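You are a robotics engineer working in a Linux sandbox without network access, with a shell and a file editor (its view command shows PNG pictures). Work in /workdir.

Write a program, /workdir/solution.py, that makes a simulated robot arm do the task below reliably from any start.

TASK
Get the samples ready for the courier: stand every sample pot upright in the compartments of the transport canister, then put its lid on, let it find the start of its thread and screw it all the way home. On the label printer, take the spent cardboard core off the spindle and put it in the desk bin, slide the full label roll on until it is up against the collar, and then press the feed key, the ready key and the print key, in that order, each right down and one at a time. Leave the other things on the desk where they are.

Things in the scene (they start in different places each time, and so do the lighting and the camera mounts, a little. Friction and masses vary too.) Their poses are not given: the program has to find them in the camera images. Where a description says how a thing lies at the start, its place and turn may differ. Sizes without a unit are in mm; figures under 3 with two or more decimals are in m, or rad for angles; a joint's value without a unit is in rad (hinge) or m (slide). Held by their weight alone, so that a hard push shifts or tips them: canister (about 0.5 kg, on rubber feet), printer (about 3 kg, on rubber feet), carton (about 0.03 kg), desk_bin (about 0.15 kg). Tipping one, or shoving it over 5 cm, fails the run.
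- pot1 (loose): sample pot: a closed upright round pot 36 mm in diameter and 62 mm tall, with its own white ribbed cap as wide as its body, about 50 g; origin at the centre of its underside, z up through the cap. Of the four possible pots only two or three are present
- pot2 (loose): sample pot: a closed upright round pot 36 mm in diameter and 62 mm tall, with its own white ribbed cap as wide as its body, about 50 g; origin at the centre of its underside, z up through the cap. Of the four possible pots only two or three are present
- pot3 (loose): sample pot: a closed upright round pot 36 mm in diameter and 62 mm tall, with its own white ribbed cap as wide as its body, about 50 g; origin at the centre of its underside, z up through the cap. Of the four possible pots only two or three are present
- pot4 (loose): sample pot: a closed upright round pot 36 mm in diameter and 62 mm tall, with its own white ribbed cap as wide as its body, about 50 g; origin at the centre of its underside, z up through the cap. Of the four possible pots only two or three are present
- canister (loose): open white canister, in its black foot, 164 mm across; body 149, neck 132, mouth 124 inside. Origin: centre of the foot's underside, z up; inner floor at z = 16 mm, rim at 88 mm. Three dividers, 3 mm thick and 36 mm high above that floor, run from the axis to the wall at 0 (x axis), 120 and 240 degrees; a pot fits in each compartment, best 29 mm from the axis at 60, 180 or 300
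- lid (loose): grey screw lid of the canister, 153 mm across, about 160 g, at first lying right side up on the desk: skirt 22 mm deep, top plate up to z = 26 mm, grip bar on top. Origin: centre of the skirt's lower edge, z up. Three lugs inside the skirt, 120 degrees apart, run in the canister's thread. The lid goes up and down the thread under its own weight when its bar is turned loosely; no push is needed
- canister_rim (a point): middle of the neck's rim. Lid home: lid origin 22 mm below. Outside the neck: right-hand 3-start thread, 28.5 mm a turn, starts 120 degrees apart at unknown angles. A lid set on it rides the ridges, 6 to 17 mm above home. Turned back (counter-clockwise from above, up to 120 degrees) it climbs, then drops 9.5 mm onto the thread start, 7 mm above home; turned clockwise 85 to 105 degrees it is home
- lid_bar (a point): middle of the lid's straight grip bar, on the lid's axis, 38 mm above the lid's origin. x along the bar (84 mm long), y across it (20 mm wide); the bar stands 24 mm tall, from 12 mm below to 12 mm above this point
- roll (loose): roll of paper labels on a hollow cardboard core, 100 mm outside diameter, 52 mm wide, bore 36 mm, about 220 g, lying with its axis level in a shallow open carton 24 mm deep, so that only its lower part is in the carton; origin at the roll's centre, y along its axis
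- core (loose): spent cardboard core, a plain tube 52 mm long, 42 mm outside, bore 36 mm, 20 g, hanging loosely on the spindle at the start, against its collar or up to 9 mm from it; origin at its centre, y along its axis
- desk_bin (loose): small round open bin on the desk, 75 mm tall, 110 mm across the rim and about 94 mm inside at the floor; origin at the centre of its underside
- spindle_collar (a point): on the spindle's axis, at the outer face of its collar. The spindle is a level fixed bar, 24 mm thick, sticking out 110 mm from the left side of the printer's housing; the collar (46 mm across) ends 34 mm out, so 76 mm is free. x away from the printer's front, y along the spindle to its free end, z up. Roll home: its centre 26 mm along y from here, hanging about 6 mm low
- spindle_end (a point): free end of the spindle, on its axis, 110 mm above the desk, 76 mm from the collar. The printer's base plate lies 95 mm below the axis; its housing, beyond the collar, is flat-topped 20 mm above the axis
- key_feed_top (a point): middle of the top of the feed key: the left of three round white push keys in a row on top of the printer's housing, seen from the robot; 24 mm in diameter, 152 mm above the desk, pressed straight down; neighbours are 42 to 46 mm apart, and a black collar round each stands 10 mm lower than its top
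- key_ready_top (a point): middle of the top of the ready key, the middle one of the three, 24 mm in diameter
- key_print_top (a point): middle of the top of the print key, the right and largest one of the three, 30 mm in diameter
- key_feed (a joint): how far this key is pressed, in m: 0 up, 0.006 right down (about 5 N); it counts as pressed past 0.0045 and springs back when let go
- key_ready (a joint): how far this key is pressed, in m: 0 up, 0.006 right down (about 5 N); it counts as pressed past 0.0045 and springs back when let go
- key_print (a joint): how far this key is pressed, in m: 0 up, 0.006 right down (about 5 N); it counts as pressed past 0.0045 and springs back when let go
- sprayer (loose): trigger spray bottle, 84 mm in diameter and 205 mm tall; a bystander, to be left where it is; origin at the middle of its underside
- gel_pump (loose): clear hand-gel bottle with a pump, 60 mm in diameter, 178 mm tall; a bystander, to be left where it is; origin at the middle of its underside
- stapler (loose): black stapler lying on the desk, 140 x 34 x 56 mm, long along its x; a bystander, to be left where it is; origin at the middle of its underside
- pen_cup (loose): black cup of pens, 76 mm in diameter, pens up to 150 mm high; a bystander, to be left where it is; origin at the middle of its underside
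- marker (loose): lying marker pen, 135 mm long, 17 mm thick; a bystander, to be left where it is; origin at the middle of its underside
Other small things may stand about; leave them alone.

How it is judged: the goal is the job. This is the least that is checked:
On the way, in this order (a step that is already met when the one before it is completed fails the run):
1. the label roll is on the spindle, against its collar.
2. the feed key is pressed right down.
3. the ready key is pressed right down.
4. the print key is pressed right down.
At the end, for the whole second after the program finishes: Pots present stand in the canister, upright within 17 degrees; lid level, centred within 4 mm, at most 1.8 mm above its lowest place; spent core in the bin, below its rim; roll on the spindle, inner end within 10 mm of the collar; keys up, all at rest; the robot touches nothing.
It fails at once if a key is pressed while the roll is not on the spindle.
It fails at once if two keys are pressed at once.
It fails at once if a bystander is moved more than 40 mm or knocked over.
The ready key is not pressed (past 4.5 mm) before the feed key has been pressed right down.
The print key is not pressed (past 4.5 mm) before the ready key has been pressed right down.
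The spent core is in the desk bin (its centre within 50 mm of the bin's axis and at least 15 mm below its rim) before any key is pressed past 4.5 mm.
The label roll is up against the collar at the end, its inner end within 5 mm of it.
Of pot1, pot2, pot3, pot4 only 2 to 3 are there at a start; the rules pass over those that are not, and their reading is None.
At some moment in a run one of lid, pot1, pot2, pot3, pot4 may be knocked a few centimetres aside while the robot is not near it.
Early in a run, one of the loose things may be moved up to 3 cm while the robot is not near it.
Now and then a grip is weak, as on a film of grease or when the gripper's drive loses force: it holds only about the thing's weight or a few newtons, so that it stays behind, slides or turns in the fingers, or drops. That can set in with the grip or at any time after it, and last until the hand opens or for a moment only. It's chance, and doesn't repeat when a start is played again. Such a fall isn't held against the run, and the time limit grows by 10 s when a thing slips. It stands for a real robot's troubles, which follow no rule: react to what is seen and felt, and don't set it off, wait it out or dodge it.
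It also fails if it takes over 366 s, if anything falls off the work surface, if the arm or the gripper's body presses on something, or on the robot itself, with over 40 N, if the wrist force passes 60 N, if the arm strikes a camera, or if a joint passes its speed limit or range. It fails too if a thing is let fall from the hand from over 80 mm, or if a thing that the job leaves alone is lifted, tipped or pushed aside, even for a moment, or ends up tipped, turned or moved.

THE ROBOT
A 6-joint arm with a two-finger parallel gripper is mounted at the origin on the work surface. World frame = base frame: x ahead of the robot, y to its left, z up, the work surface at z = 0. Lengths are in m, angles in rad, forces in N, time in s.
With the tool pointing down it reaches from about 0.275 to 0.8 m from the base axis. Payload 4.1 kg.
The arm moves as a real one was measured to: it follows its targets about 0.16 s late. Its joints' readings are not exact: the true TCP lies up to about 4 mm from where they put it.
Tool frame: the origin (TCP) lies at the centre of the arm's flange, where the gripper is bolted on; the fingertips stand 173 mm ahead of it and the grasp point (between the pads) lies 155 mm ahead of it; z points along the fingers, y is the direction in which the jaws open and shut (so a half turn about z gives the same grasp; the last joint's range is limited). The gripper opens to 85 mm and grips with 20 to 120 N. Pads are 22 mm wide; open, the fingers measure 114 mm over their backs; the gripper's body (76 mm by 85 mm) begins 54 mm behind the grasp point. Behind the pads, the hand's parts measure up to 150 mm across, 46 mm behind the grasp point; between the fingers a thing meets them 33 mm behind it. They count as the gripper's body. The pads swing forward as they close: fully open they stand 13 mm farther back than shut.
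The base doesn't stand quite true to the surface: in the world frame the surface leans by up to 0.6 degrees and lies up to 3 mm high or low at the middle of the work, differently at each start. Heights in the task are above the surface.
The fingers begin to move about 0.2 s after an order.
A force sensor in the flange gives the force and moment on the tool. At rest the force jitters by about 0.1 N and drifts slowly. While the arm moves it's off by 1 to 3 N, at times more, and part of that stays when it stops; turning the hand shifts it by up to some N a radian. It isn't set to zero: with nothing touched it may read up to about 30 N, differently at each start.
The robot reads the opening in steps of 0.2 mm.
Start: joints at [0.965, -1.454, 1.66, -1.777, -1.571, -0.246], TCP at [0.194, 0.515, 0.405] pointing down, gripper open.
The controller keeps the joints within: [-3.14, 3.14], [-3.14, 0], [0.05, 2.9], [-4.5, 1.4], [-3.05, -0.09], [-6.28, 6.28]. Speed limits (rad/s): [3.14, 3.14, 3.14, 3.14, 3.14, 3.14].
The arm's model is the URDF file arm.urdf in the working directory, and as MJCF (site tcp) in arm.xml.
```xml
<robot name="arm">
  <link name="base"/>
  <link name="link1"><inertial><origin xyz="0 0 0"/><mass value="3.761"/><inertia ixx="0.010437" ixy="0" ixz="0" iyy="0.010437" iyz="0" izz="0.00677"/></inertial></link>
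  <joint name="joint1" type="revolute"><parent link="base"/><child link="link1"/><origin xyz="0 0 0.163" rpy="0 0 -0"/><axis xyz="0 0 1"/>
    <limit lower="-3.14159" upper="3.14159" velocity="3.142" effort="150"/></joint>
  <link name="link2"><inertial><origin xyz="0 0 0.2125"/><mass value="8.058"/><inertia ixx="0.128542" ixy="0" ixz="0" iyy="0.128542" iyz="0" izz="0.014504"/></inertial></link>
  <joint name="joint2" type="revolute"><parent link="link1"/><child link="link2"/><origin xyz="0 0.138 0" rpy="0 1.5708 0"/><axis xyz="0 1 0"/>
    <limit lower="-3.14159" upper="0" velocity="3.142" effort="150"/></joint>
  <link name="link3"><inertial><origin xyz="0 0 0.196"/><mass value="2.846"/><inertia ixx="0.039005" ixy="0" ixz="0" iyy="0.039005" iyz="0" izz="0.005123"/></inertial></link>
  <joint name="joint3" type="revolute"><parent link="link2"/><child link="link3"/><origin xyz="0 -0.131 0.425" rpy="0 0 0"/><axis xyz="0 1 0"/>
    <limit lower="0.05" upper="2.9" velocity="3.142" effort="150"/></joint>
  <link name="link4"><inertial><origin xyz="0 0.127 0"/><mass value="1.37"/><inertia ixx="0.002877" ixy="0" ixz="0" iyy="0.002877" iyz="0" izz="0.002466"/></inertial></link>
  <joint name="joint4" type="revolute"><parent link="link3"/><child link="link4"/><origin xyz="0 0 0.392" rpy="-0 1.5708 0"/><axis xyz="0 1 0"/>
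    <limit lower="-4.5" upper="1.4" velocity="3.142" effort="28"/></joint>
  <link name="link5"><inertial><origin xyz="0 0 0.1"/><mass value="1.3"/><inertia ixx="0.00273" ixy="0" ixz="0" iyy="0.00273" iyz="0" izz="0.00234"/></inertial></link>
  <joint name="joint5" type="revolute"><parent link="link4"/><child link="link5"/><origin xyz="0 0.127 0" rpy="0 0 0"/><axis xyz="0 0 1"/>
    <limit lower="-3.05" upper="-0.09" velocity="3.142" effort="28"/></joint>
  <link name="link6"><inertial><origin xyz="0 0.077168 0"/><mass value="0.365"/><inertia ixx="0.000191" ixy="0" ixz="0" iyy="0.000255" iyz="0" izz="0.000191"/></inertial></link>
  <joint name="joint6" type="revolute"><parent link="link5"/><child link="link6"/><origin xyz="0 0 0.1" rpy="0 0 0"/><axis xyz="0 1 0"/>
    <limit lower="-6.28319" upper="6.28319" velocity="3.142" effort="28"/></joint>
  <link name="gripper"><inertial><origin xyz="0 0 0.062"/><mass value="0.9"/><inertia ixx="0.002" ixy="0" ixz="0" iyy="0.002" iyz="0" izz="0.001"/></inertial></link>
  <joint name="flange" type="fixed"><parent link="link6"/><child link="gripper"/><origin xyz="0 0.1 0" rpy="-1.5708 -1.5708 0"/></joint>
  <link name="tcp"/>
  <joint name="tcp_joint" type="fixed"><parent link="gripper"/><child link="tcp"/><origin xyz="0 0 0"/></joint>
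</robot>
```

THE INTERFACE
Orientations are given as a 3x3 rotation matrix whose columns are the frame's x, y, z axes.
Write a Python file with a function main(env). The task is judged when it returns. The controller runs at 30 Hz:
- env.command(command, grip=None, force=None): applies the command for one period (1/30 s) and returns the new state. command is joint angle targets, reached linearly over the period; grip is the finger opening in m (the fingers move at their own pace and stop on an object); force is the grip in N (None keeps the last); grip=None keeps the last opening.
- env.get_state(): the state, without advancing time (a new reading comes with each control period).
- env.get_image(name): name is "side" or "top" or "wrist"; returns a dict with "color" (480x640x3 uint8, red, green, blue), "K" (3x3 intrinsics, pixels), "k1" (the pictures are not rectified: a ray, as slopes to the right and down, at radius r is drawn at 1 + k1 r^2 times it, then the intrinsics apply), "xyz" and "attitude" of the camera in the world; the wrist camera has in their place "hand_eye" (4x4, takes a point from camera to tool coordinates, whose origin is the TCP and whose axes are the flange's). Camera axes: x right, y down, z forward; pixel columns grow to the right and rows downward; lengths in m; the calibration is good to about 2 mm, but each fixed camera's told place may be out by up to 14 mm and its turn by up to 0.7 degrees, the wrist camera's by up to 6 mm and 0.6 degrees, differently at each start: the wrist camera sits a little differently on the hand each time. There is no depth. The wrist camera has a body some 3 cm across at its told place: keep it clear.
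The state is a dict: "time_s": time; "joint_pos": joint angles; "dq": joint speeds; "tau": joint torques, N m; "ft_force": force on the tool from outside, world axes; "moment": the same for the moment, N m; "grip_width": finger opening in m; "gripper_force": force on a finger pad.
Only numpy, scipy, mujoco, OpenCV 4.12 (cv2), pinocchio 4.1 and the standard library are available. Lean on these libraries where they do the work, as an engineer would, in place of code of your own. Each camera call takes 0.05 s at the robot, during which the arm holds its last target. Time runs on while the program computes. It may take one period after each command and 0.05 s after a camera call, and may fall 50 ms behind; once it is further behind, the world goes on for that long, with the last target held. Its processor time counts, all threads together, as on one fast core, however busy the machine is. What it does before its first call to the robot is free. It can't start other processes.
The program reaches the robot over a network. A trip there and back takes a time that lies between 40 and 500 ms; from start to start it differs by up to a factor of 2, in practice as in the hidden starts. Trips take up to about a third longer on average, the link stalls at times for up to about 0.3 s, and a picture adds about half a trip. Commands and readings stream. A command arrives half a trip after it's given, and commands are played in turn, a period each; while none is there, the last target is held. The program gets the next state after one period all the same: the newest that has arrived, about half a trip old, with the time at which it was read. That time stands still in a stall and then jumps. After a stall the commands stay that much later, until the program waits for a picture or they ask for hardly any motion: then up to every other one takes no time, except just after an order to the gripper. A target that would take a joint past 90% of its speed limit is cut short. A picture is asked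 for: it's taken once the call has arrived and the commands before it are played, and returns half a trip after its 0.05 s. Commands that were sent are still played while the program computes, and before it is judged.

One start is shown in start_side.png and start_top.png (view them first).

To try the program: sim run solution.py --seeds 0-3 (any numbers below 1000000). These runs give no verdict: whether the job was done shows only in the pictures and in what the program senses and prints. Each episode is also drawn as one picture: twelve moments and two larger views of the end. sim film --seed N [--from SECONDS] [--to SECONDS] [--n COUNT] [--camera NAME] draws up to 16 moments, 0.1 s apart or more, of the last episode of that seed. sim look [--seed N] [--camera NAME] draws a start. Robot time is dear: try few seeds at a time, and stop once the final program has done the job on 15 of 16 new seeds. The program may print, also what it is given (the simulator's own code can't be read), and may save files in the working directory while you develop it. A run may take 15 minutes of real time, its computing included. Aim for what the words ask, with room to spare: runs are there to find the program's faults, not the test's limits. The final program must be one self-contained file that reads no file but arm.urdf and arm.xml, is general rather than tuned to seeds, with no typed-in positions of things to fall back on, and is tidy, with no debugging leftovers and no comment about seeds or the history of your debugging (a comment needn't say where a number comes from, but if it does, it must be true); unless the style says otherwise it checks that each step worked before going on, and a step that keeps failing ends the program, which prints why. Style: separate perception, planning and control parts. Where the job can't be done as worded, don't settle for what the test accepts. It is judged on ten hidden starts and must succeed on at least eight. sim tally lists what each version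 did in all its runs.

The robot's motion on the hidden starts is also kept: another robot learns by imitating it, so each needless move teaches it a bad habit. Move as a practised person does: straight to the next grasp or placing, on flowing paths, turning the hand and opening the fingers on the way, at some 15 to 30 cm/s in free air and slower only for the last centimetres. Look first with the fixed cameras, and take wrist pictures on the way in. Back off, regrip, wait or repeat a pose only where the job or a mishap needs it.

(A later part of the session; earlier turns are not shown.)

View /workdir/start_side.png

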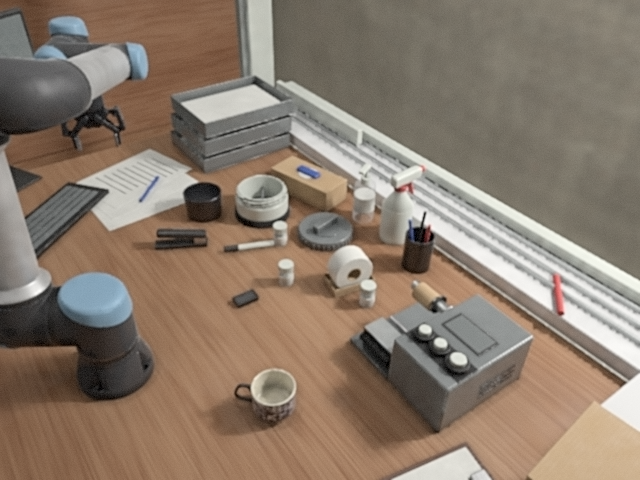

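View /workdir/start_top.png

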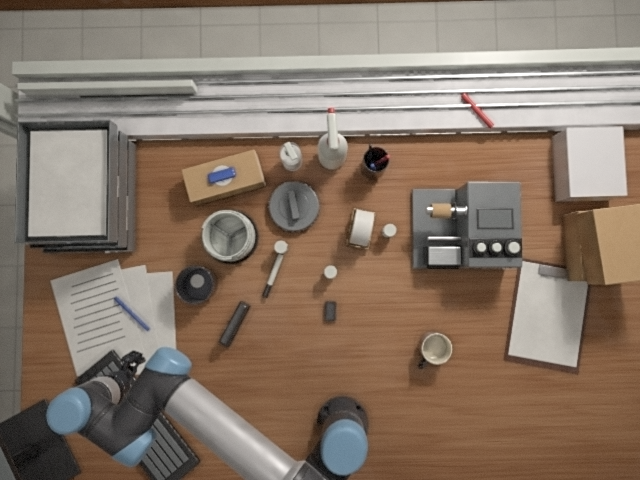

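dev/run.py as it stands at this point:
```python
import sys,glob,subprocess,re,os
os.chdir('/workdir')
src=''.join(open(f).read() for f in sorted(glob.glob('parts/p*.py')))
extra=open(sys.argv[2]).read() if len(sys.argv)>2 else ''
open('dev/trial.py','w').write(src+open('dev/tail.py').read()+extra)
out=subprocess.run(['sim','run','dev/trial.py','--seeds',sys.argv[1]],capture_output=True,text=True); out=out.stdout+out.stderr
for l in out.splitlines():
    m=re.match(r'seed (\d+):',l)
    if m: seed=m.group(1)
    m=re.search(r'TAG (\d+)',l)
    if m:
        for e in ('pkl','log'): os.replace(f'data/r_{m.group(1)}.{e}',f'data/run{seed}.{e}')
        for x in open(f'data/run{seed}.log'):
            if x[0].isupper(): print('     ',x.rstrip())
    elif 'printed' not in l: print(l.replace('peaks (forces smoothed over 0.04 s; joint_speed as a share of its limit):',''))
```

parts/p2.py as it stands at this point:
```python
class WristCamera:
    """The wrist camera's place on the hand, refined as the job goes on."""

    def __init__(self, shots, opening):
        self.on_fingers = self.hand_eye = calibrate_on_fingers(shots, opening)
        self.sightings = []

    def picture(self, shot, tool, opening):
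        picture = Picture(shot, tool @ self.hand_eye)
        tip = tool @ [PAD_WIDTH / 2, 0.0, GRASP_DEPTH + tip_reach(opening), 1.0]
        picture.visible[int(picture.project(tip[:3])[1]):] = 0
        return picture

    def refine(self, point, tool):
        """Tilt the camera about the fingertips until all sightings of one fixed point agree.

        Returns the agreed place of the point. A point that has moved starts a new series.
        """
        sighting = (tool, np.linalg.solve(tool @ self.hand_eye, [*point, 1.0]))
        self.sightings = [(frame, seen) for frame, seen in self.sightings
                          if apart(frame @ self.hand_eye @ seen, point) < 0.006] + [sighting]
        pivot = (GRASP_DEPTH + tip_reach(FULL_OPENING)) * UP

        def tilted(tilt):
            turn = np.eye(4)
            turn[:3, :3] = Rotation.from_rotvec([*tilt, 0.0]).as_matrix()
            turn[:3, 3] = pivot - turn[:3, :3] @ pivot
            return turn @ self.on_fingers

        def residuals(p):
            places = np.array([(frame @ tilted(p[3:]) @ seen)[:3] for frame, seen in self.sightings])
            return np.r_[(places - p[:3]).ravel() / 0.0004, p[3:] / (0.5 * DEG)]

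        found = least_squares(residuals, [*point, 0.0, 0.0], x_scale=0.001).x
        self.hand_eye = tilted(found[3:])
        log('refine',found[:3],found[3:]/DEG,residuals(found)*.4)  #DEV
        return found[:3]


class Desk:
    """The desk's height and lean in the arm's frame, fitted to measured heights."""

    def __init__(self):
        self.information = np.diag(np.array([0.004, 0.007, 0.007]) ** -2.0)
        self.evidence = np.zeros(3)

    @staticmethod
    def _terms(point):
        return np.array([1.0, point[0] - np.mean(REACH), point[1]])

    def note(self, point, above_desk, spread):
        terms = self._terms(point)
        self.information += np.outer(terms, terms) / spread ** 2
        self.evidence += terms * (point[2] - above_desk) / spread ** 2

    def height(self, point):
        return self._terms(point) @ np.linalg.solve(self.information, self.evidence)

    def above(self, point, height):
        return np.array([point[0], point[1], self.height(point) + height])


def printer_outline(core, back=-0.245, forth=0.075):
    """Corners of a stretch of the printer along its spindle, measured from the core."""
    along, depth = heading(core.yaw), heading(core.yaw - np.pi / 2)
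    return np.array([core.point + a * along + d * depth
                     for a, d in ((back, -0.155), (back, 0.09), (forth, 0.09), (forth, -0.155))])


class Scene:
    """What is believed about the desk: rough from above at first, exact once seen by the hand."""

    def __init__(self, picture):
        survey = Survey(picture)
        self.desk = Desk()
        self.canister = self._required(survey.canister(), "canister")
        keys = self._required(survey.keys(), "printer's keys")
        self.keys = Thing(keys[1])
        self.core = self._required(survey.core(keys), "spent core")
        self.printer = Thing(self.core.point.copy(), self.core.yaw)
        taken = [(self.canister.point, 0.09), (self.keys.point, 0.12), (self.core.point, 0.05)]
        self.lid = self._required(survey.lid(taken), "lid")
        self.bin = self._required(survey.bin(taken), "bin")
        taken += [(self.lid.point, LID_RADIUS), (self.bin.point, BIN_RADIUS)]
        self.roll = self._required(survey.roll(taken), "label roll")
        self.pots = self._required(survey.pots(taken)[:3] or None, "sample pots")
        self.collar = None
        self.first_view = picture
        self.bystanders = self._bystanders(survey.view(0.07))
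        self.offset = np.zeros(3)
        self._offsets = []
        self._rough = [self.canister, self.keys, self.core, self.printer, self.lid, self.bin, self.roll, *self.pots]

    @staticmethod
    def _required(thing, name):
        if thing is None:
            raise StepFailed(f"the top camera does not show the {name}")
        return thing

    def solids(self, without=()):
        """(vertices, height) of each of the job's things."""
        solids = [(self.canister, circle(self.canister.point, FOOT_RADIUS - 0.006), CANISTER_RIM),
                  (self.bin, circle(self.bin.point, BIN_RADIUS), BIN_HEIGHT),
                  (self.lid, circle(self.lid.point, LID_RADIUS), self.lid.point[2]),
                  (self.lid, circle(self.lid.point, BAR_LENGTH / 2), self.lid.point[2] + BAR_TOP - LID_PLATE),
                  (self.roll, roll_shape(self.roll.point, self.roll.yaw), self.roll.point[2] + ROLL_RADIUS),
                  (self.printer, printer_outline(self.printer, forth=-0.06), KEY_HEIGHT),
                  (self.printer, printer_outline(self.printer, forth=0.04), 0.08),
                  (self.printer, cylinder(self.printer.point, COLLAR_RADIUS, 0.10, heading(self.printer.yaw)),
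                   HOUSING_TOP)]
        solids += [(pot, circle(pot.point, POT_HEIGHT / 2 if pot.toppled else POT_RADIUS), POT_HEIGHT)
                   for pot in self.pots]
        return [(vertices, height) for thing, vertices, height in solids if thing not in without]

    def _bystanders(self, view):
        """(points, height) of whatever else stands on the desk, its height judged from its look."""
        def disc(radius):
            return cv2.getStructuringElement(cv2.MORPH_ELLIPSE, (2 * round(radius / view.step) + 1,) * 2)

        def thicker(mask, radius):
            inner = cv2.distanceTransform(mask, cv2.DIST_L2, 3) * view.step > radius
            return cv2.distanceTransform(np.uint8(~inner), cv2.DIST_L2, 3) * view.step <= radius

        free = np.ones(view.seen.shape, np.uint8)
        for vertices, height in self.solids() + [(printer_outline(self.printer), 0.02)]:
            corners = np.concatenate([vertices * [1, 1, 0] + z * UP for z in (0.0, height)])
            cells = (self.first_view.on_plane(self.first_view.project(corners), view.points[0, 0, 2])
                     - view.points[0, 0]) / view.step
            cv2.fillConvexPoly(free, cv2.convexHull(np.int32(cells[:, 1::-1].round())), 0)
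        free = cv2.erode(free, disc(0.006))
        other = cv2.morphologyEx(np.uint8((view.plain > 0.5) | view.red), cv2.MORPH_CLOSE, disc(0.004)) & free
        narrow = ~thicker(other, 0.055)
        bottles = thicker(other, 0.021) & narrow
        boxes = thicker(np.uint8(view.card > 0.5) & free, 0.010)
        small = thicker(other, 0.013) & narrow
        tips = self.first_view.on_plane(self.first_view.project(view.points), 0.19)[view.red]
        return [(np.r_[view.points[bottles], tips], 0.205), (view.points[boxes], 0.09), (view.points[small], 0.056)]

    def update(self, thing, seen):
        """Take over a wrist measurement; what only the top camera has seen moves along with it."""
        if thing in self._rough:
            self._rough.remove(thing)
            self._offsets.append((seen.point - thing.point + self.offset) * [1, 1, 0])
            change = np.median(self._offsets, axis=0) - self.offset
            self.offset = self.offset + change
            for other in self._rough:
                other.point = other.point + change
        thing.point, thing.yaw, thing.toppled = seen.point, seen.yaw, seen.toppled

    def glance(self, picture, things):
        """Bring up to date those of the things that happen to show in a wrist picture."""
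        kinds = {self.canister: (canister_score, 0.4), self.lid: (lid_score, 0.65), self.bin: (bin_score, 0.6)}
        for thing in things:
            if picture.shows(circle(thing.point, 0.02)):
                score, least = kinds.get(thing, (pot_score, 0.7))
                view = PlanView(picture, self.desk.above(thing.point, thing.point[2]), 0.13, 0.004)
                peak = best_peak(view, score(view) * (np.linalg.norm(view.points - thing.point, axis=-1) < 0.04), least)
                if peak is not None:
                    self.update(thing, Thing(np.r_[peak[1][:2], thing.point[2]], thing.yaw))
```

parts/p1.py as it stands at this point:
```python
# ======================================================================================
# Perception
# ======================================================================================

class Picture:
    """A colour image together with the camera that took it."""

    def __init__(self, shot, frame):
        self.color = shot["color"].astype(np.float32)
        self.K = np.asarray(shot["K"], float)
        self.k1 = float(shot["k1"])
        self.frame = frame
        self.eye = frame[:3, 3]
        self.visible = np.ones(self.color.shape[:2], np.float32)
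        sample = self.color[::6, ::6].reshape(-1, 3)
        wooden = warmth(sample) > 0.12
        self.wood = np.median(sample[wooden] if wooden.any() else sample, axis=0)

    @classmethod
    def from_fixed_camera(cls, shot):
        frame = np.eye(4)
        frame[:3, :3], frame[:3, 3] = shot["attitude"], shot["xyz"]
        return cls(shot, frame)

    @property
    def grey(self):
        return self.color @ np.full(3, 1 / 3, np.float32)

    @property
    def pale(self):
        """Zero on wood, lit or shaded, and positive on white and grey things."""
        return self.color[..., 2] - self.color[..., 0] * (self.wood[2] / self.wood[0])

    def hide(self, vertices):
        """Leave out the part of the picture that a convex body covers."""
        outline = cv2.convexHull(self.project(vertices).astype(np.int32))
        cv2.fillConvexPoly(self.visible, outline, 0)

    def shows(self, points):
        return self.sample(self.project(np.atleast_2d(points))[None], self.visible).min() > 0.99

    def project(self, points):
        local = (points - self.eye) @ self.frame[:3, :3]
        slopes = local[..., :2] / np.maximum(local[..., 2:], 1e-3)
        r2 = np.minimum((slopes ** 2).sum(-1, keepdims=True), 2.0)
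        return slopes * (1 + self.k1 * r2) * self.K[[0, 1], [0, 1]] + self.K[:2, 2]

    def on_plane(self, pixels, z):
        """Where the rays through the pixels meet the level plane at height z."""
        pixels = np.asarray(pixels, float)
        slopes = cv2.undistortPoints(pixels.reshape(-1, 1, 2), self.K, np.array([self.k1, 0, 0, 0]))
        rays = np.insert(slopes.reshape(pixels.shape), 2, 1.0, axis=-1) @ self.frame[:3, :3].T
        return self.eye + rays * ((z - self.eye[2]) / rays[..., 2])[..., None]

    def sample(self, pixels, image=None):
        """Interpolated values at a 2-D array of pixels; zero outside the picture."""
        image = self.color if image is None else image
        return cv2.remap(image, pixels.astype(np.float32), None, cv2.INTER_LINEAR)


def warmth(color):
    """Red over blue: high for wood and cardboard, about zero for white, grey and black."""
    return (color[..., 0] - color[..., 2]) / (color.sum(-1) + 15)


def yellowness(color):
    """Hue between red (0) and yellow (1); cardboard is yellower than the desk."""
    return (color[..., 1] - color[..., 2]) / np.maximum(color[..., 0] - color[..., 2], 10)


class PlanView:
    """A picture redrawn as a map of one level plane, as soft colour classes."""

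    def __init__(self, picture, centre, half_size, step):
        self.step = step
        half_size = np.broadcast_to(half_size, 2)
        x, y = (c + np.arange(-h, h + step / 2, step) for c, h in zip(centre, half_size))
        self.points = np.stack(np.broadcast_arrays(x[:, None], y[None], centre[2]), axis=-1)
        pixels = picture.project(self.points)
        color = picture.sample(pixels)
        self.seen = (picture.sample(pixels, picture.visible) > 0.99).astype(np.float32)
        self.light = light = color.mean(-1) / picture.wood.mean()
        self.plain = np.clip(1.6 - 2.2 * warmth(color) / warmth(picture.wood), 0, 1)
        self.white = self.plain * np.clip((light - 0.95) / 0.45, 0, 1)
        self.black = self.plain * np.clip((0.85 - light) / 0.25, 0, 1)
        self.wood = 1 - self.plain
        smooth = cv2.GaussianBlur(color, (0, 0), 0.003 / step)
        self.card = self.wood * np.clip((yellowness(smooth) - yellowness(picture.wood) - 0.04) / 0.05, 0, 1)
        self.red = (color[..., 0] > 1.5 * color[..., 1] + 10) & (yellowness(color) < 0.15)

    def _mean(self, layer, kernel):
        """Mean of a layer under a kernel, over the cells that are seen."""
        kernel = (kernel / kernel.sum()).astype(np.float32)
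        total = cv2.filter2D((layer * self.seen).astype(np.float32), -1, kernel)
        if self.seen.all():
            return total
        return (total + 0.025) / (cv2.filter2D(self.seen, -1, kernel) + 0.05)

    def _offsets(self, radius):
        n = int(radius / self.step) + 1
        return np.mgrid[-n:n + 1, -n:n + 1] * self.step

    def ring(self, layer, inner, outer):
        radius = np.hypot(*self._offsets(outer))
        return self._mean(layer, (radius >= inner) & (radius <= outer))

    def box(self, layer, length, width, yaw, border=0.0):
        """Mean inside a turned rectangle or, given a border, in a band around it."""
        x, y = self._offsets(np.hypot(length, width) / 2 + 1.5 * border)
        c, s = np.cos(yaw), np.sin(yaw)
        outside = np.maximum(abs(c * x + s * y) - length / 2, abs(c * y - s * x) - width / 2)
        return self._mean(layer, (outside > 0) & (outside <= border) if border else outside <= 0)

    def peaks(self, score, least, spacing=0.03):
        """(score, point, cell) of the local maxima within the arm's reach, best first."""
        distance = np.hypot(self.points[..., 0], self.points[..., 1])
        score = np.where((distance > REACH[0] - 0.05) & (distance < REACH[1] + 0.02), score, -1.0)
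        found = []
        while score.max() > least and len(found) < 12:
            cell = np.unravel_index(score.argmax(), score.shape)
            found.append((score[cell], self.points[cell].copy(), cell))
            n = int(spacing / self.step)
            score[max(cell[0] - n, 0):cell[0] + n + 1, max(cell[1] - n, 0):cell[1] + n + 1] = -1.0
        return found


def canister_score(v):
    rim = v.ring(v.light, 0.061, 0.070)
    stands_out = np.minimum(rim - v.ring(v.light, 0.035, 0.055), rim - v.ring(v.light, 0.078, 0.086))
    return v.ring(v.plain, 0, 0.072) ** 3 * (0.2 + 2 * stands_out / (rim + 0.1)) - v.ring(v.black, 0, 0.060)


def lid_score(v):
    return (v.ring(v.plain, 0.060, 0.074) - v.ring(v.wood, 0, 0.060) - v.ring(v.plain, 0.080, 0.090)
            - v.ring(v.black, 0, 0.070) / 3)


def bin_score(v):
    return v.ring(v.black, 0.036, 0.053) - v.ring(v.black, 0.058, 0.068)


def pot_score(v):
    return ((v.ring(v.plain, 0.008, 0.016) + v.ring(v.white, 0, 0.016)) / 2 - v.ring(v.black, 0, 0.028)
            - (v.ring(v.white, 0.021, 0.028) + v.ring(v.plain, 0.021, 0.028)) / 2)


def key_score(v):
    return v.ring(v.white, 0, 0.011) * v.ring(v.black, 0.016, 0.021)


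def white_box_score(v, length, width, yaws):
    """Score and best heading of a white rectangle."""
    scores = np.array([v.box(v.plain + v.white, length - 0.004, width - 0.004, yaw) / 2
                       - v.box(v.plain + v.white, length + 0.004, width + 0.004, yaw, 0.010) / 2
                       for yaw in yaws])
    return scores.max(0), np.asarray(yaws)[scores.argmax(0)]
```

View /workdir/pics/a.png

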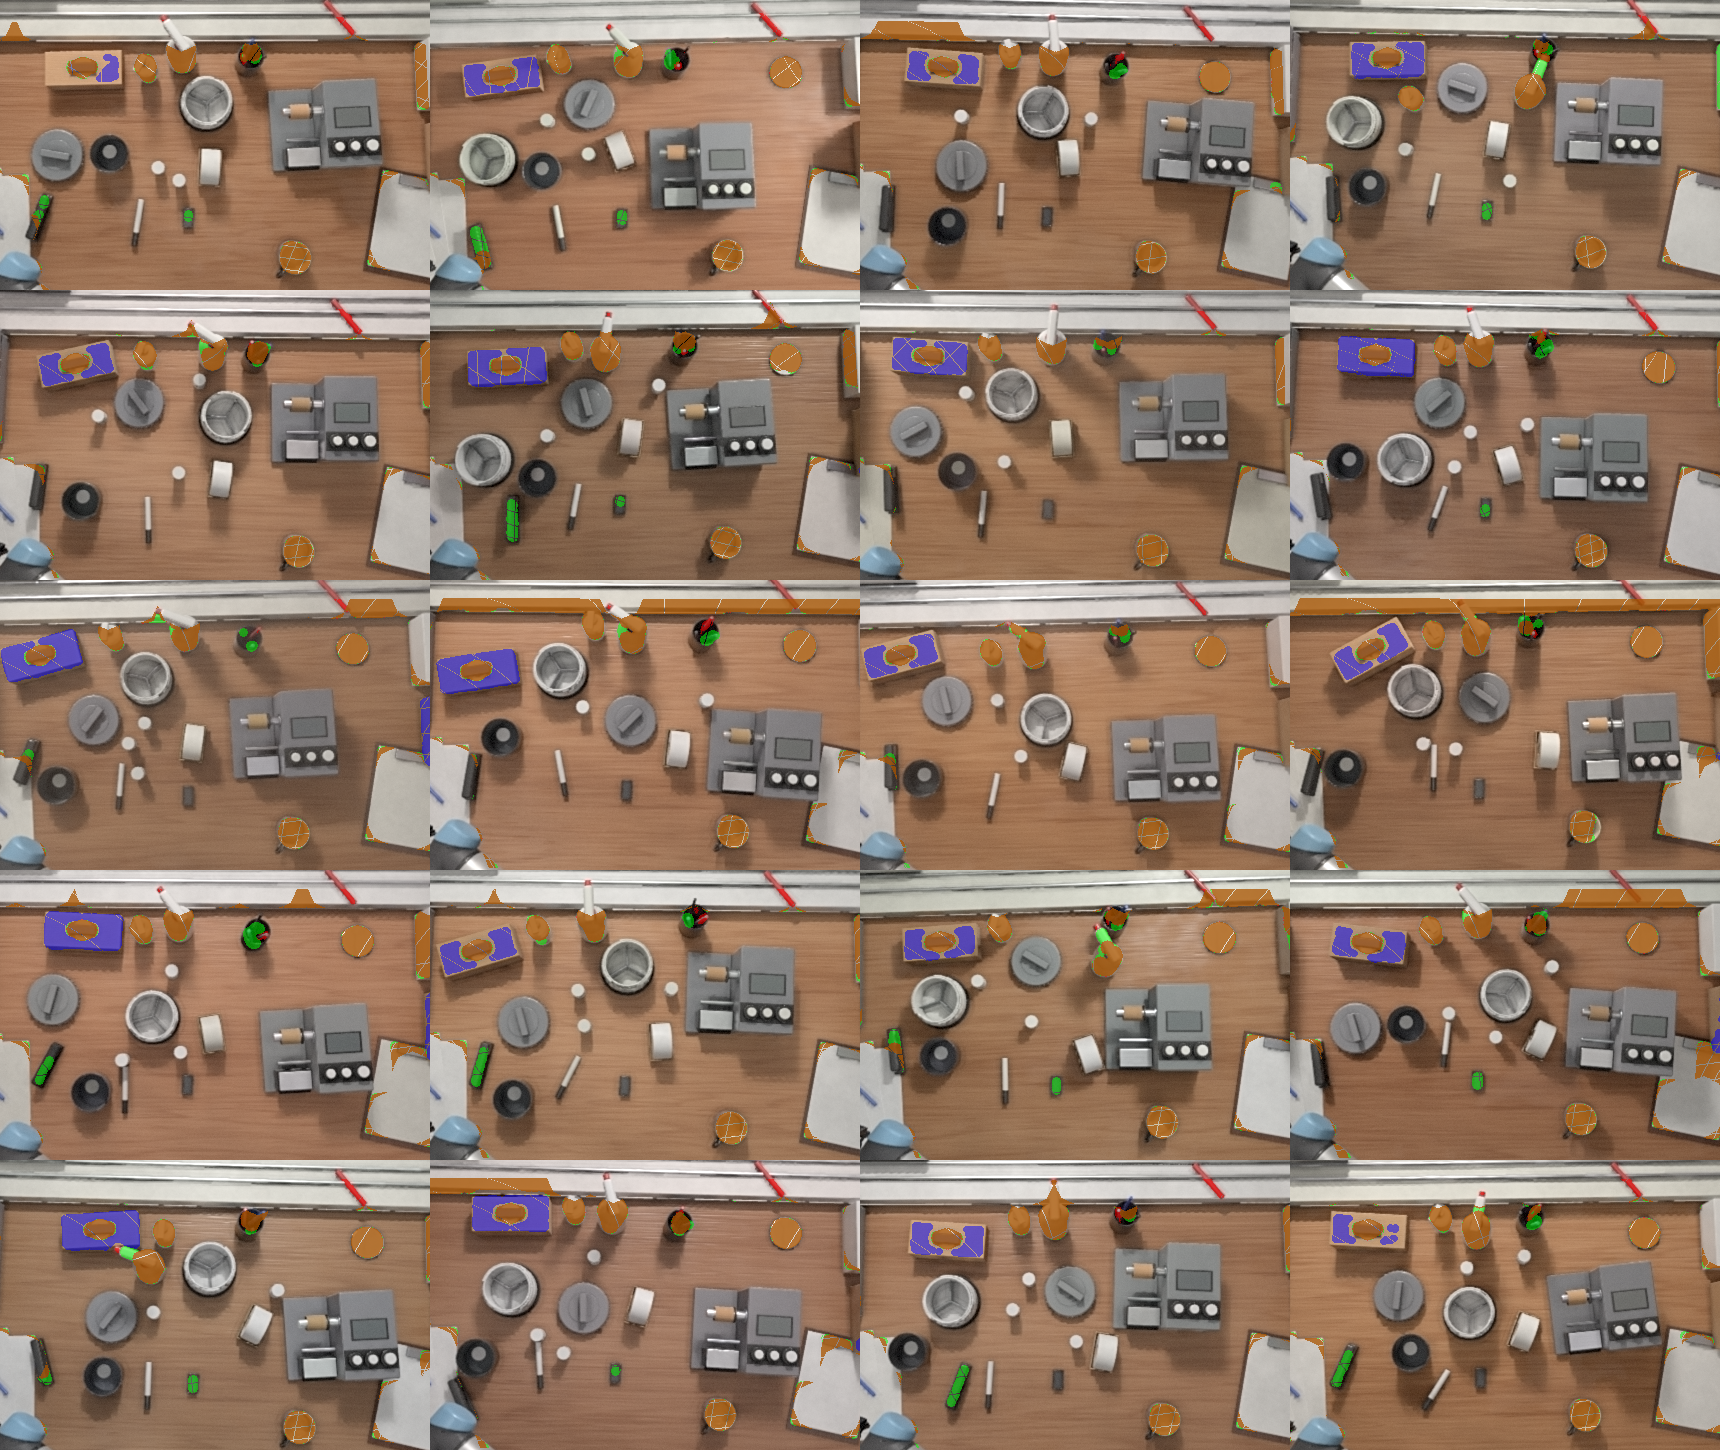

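```bash
cd /workdir; python - <<'E'
s=open('parts/p2.py').read()
s=s.replace("def thicker(mask, radius):","def thicker(mask, radius, grow=0.0):").replace("* view.step <= radius\n","* view.step <= radius + grow\n")
s=s.replace("other = cv2.morphologyEx(np.uint8((view.plain > 0.5) | view.red), cv2.MORPH_CLOSE, disc(0.004)) & free","other = np.uint8((view.plain > 0.5) | view.red | (view.light < 0.5))\n        other = cv2.morphologyEx(other, cv2.MORPH_CLOSE, disc(0.006)) & free")
s=s.replace("thicker(other, 0.055)","thicker(other, 0.055, 0.02)").replace("thicker(other, 0.021)","thicker(other, 0.022, 0.004)").replace("free, 0.010)","free, 0.010, 0.004)")
open('parts/p2.py','w').write(s)
s=open('parts/p1.py').read().replace("- 0.04) / 0.05","- 0.015) / 0.05");open('parts/p1.py','w').write(s)
E
time python dev/run.py 0-1; cat data/run0.log data/run1.log
```

```text
seed 0: ran (102.57 s, 1.08 s of it while the program computed)
   {'wrist_N': 54.91, 'joint_speed': 0.63}
seed 1: ran (8.65 s, 0.67 s of it while the program computed)
   {'wrist_N': 2.47, 'joint_speed': 0.17}
      Traceback (most recent call last):
seed 0 drawn, picture: /workdir/pics/film_14_0.png
seed 1 drawn, picture: /workdir/pics/film_14_1.png
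2 run
clear 0.0376
calib [ 3.5058 -2.8926  2.2225] [-0.0174  0.0002  0.1933] 0.9776
look 0 4.0583 [0.4704 0.0889 0.18   1.211  0.    ]
pot [0.4739 0.1117 0.0646] 0.8615 (np.int64(47), np.int64(48))
clear 0.0392
grip 0.0352 25.2742 5.9667
look 1 8.1917 [ 0.6449 -0.0565  0.19    0.9599  0.    ]
canister [ 0.6628 -0.0293  0.0929] 0.9849 0.5841
refine [ 0.6628 -0.0293  0.0929] [0. 0.] [ 0. -0.  0.  0.  0.]
pot floor -0.0029 [  8.1581  19.731  -27.2351   0.6493  -0.0196  -0.2072]
clear 0.0267
look 2 14.9417 [0.4454 0.0246 0.18   1.9199 0.    ]
pot [0.4379 0.0521 0.0667] 0.9844 (np.int64(52), np.int64(50))
clear 0.0246
grip 0.0352 24.8891 16.675
look 3 19.175 [ 0.6932 -0.0266  0.19    3.2289  0.    ]
canister [ 0.6643 -0.0293  0.0927] 0.9124 0.5074
refine [ 0.6635 -0.029   0.093 ] [-0.208   0.3717] [-0.0953 -0.0028  0.1061  0.0953  0.0028 -0.1061 -0.1664  0.2974]
pot floor None [ -0.3167   8.3083 -29.4696   0.656   -0.0554  -0.0125]
look 4 26.1083 [ 0.7139 -0.0246  0.2384  3.2289  0.    ]
canister [ 0.6633 -0.0284  0.0932] 0.9833 0.5076
refine [ 0.6634 -0.0289  0.0931] [-0.0885  0.3603] [-0.1482  0.0195  0.0402  0.2453 -0.26   -0.1729 -0.0971  0.2405  0.1327 -0.0708  0.2882]
look 5 29.0833 [0.5223 0.4416 0.19   4.5291 0.    ]
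lid [0.5154 0.4163 0.027 ] 0.6773 0.8826
grip 0.0193 40.9019 31.1167
look 6 31.4917 [0.5154 0.4163 0.0527 4.5291 0.    ]
look 7 34.725 [ 0.6634 -0.0289  0.2868  3.      0.    ]
look 8 36.25 [ 0.6634 -0.0289  0.1459  3.      0.    ]
lid rel [-3.7008 -1.3643 23.1499] 0.5317 [  0.5449  10.5485 -31.6113   0.6223  -0.1561  -0.0335]
lid contact 0.0059 [ -0.0308   9.9729 -26.5155   0.5351  -0.3214  -0.0687]
look 9 42.3417 [ 0.6634 -0.0289  0.1359  3.      0.    ]
lid rel [-1.7064 -0.1356  3.1245] 0.6457 [ -0.1447   9.8969 -31.8335   0.6225  -0.1335  -0.0383]
look 10 44.6583 [ 0.6634 -0.0289  0.1359  4.4272  0.    ]
lid rel [-0.9319 -1.0482  6.3862] 0.7143 [-3.8671  5.6587  8.9629  0.9904  3.0906 -1.302 ]
look 11 46.9583 [ 0.6634 -0.0289  0.1359  5.8544  0.    ]
lid rel [-0.0194 -0.188   7.636 ] 0.7016 [ 13.1211  11.2469 -10.5492   0.8091   0.4411  -0.7442]
look 12 49.2167 [ 0.6634 -0.0289  0.1259  4.4581  0.    ]
lid rel [ 0.3934 -0.6373  2.1259] 0.6829 [  6.7689   2.6053 -18.4089   0.2228   0.029    0.2809]
stop None [  0.4036  11.4902 -31.9502   0.6684  -0.3878  -0.0264]
look 13 55.725 [ 0.6634 -0.0289  0.1239  2.8873  0.    ]
lid rel [-1.0181 -1.1657 -6.6407] 0.664 [  0.8732  11.4952 -31.9359   0.6787  -0.3993  -0.0257]
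look 14 56.6167 [ 0.6634 -0.0289  0.1239  2.8873  0.    ]
lid rel [-0.5496 -0.2216 -4.013 ] 0.776 [ -0.0072  11.5705 -31.495    0.6495  -0.1607  -0.0546]
look 15 58.9083 [ 0.6224 -0.2494  0.21    4.7389  0.    ]
core [ 0.6264 -0.2835  0.1031] 0.8344 91.8718 gap 0.005 [25 20 20 27 31 42 45 45 43 33 34 40 52 74 78 68 46 32 28 24 34 43 40 29 16 15 18 18 20]
desk 0.0051
grip 0.0404 24.9422 60.6083
look 16 64.5 [0.514  0.2731 0.19   4.7451 0.    ]
bin [0.5138 0.2519 0.0812] 0.85 (np.float32(0.85942334), array([0.5166, 0.2551, 0.0812]))
look 17 67.5167 [0.5132 0.2719 0.16   4.7451 0.    ]
look 18 69.7417 [ 0.5038 -0.0381  0.21    3.1416  0.    ]
roll [ 0.4766 -0.0377  0.0552  1.4953] 1.0
desk 0.0036
grip 0.0507 61.0883 71.5583
look 19 73.9833 [ 0.6239 -0.2055  0.1575  3.1743  0.    ]
roll [ 0.6246 -0.2061  0.1057  1.6037] 0.5868
exp [ 0.6239 -0.2055  0.1123]
roll stop -0.0007 [ -1.2946  14.5938 -31.1059   1.9727   0.2116  -0.0921]
roll down -0.0041 [ -1.2081   9.7544 -27.8207   0.7647   0.236   -0.0354]
look 20 82.4667 [ 0.6266 -0.2882  0.25    3.1746  0.0004]
roll [ 0.6261 -0.2887  0.1059  1.6013] 0.9162
look 21 84.0333 [ 0.5638 -0.4216  0.25    3.1746  0.    ]
keys [ 0.525  -0.3843  0.5266 -0.4262  0.528  -0.4722  0.1527] 0.8259
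key -0.0036 [ -3.4596  11.9643 -21.898    1.3435   0.7337  -0.0306] 89.1917
key -0.0037 [ -2.6452  11.3165 -22.6333   1.2859   0.6095  -0.0252] 94.4917
key -0.004 [ -2.2059  11.4496 -22.2765   1.3049   0.5715  -0.0252] 99.8917
clear 0.0258
calib [2.9646 2.8763 0.7038] [-0.0002  0.0003  0.0613] 0.8705
look 0 4.225 [0.5895 0.2366 0.18   0.9492 0.    ]
pot [0.6227 0.2425 0.0614] 1.0 (np.int64(59), np.int64(41))
clear 0.0237
grip 0.0352 25.271 6.125
Traceback (most recent call last):
  File "/workdir/dev/trial.py", line 1342, in main
    try: _main(Rec(env))
         ~~~~~^^^^^^^^^^
  File "/workdir/dev/trial.py", line 1326, in main
    Job(env).run()
    ~~~~~~~~~~~~^^
  File "/workdir/dev/trial.py", line 1320, in run
    self.pack_pot(min(self.scene.pots, key=lambda pot: apart(pot.point, self.arm.pose)))
    ~~~~~~~~~~~~~^^^^^^^^^^^^^^^^^^^^^^^^^^^^^^^^^^^^^^^^^^^^^^^^^^^^^^^^^^^^^^^^^^^^^^^
  File "/workdir/dev/trial.py", line 1176, in pack_pot
    picture = self.view_from_above(self.slot_pose(angle, arm.pose[3]), 0.19, [pot], back=0.0)
  File "/workdir/dev/trial.py", line 1133, in view_from_above
    self.arm.move(obstacles.route(body, self.arm.pose, lookout))
    ~~~~~~~~~~~~~^^^^^^^^^^^^^^^^^^^^^^^^^^^^^^^^^^^^^^^^^^^^^^^
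  File "/workdir/dev/trial.py", line 1039, in move
    raise Slipped
program.Slipped


real	5m1.816s
user	0m0.130s
sys	0m0.032s
```

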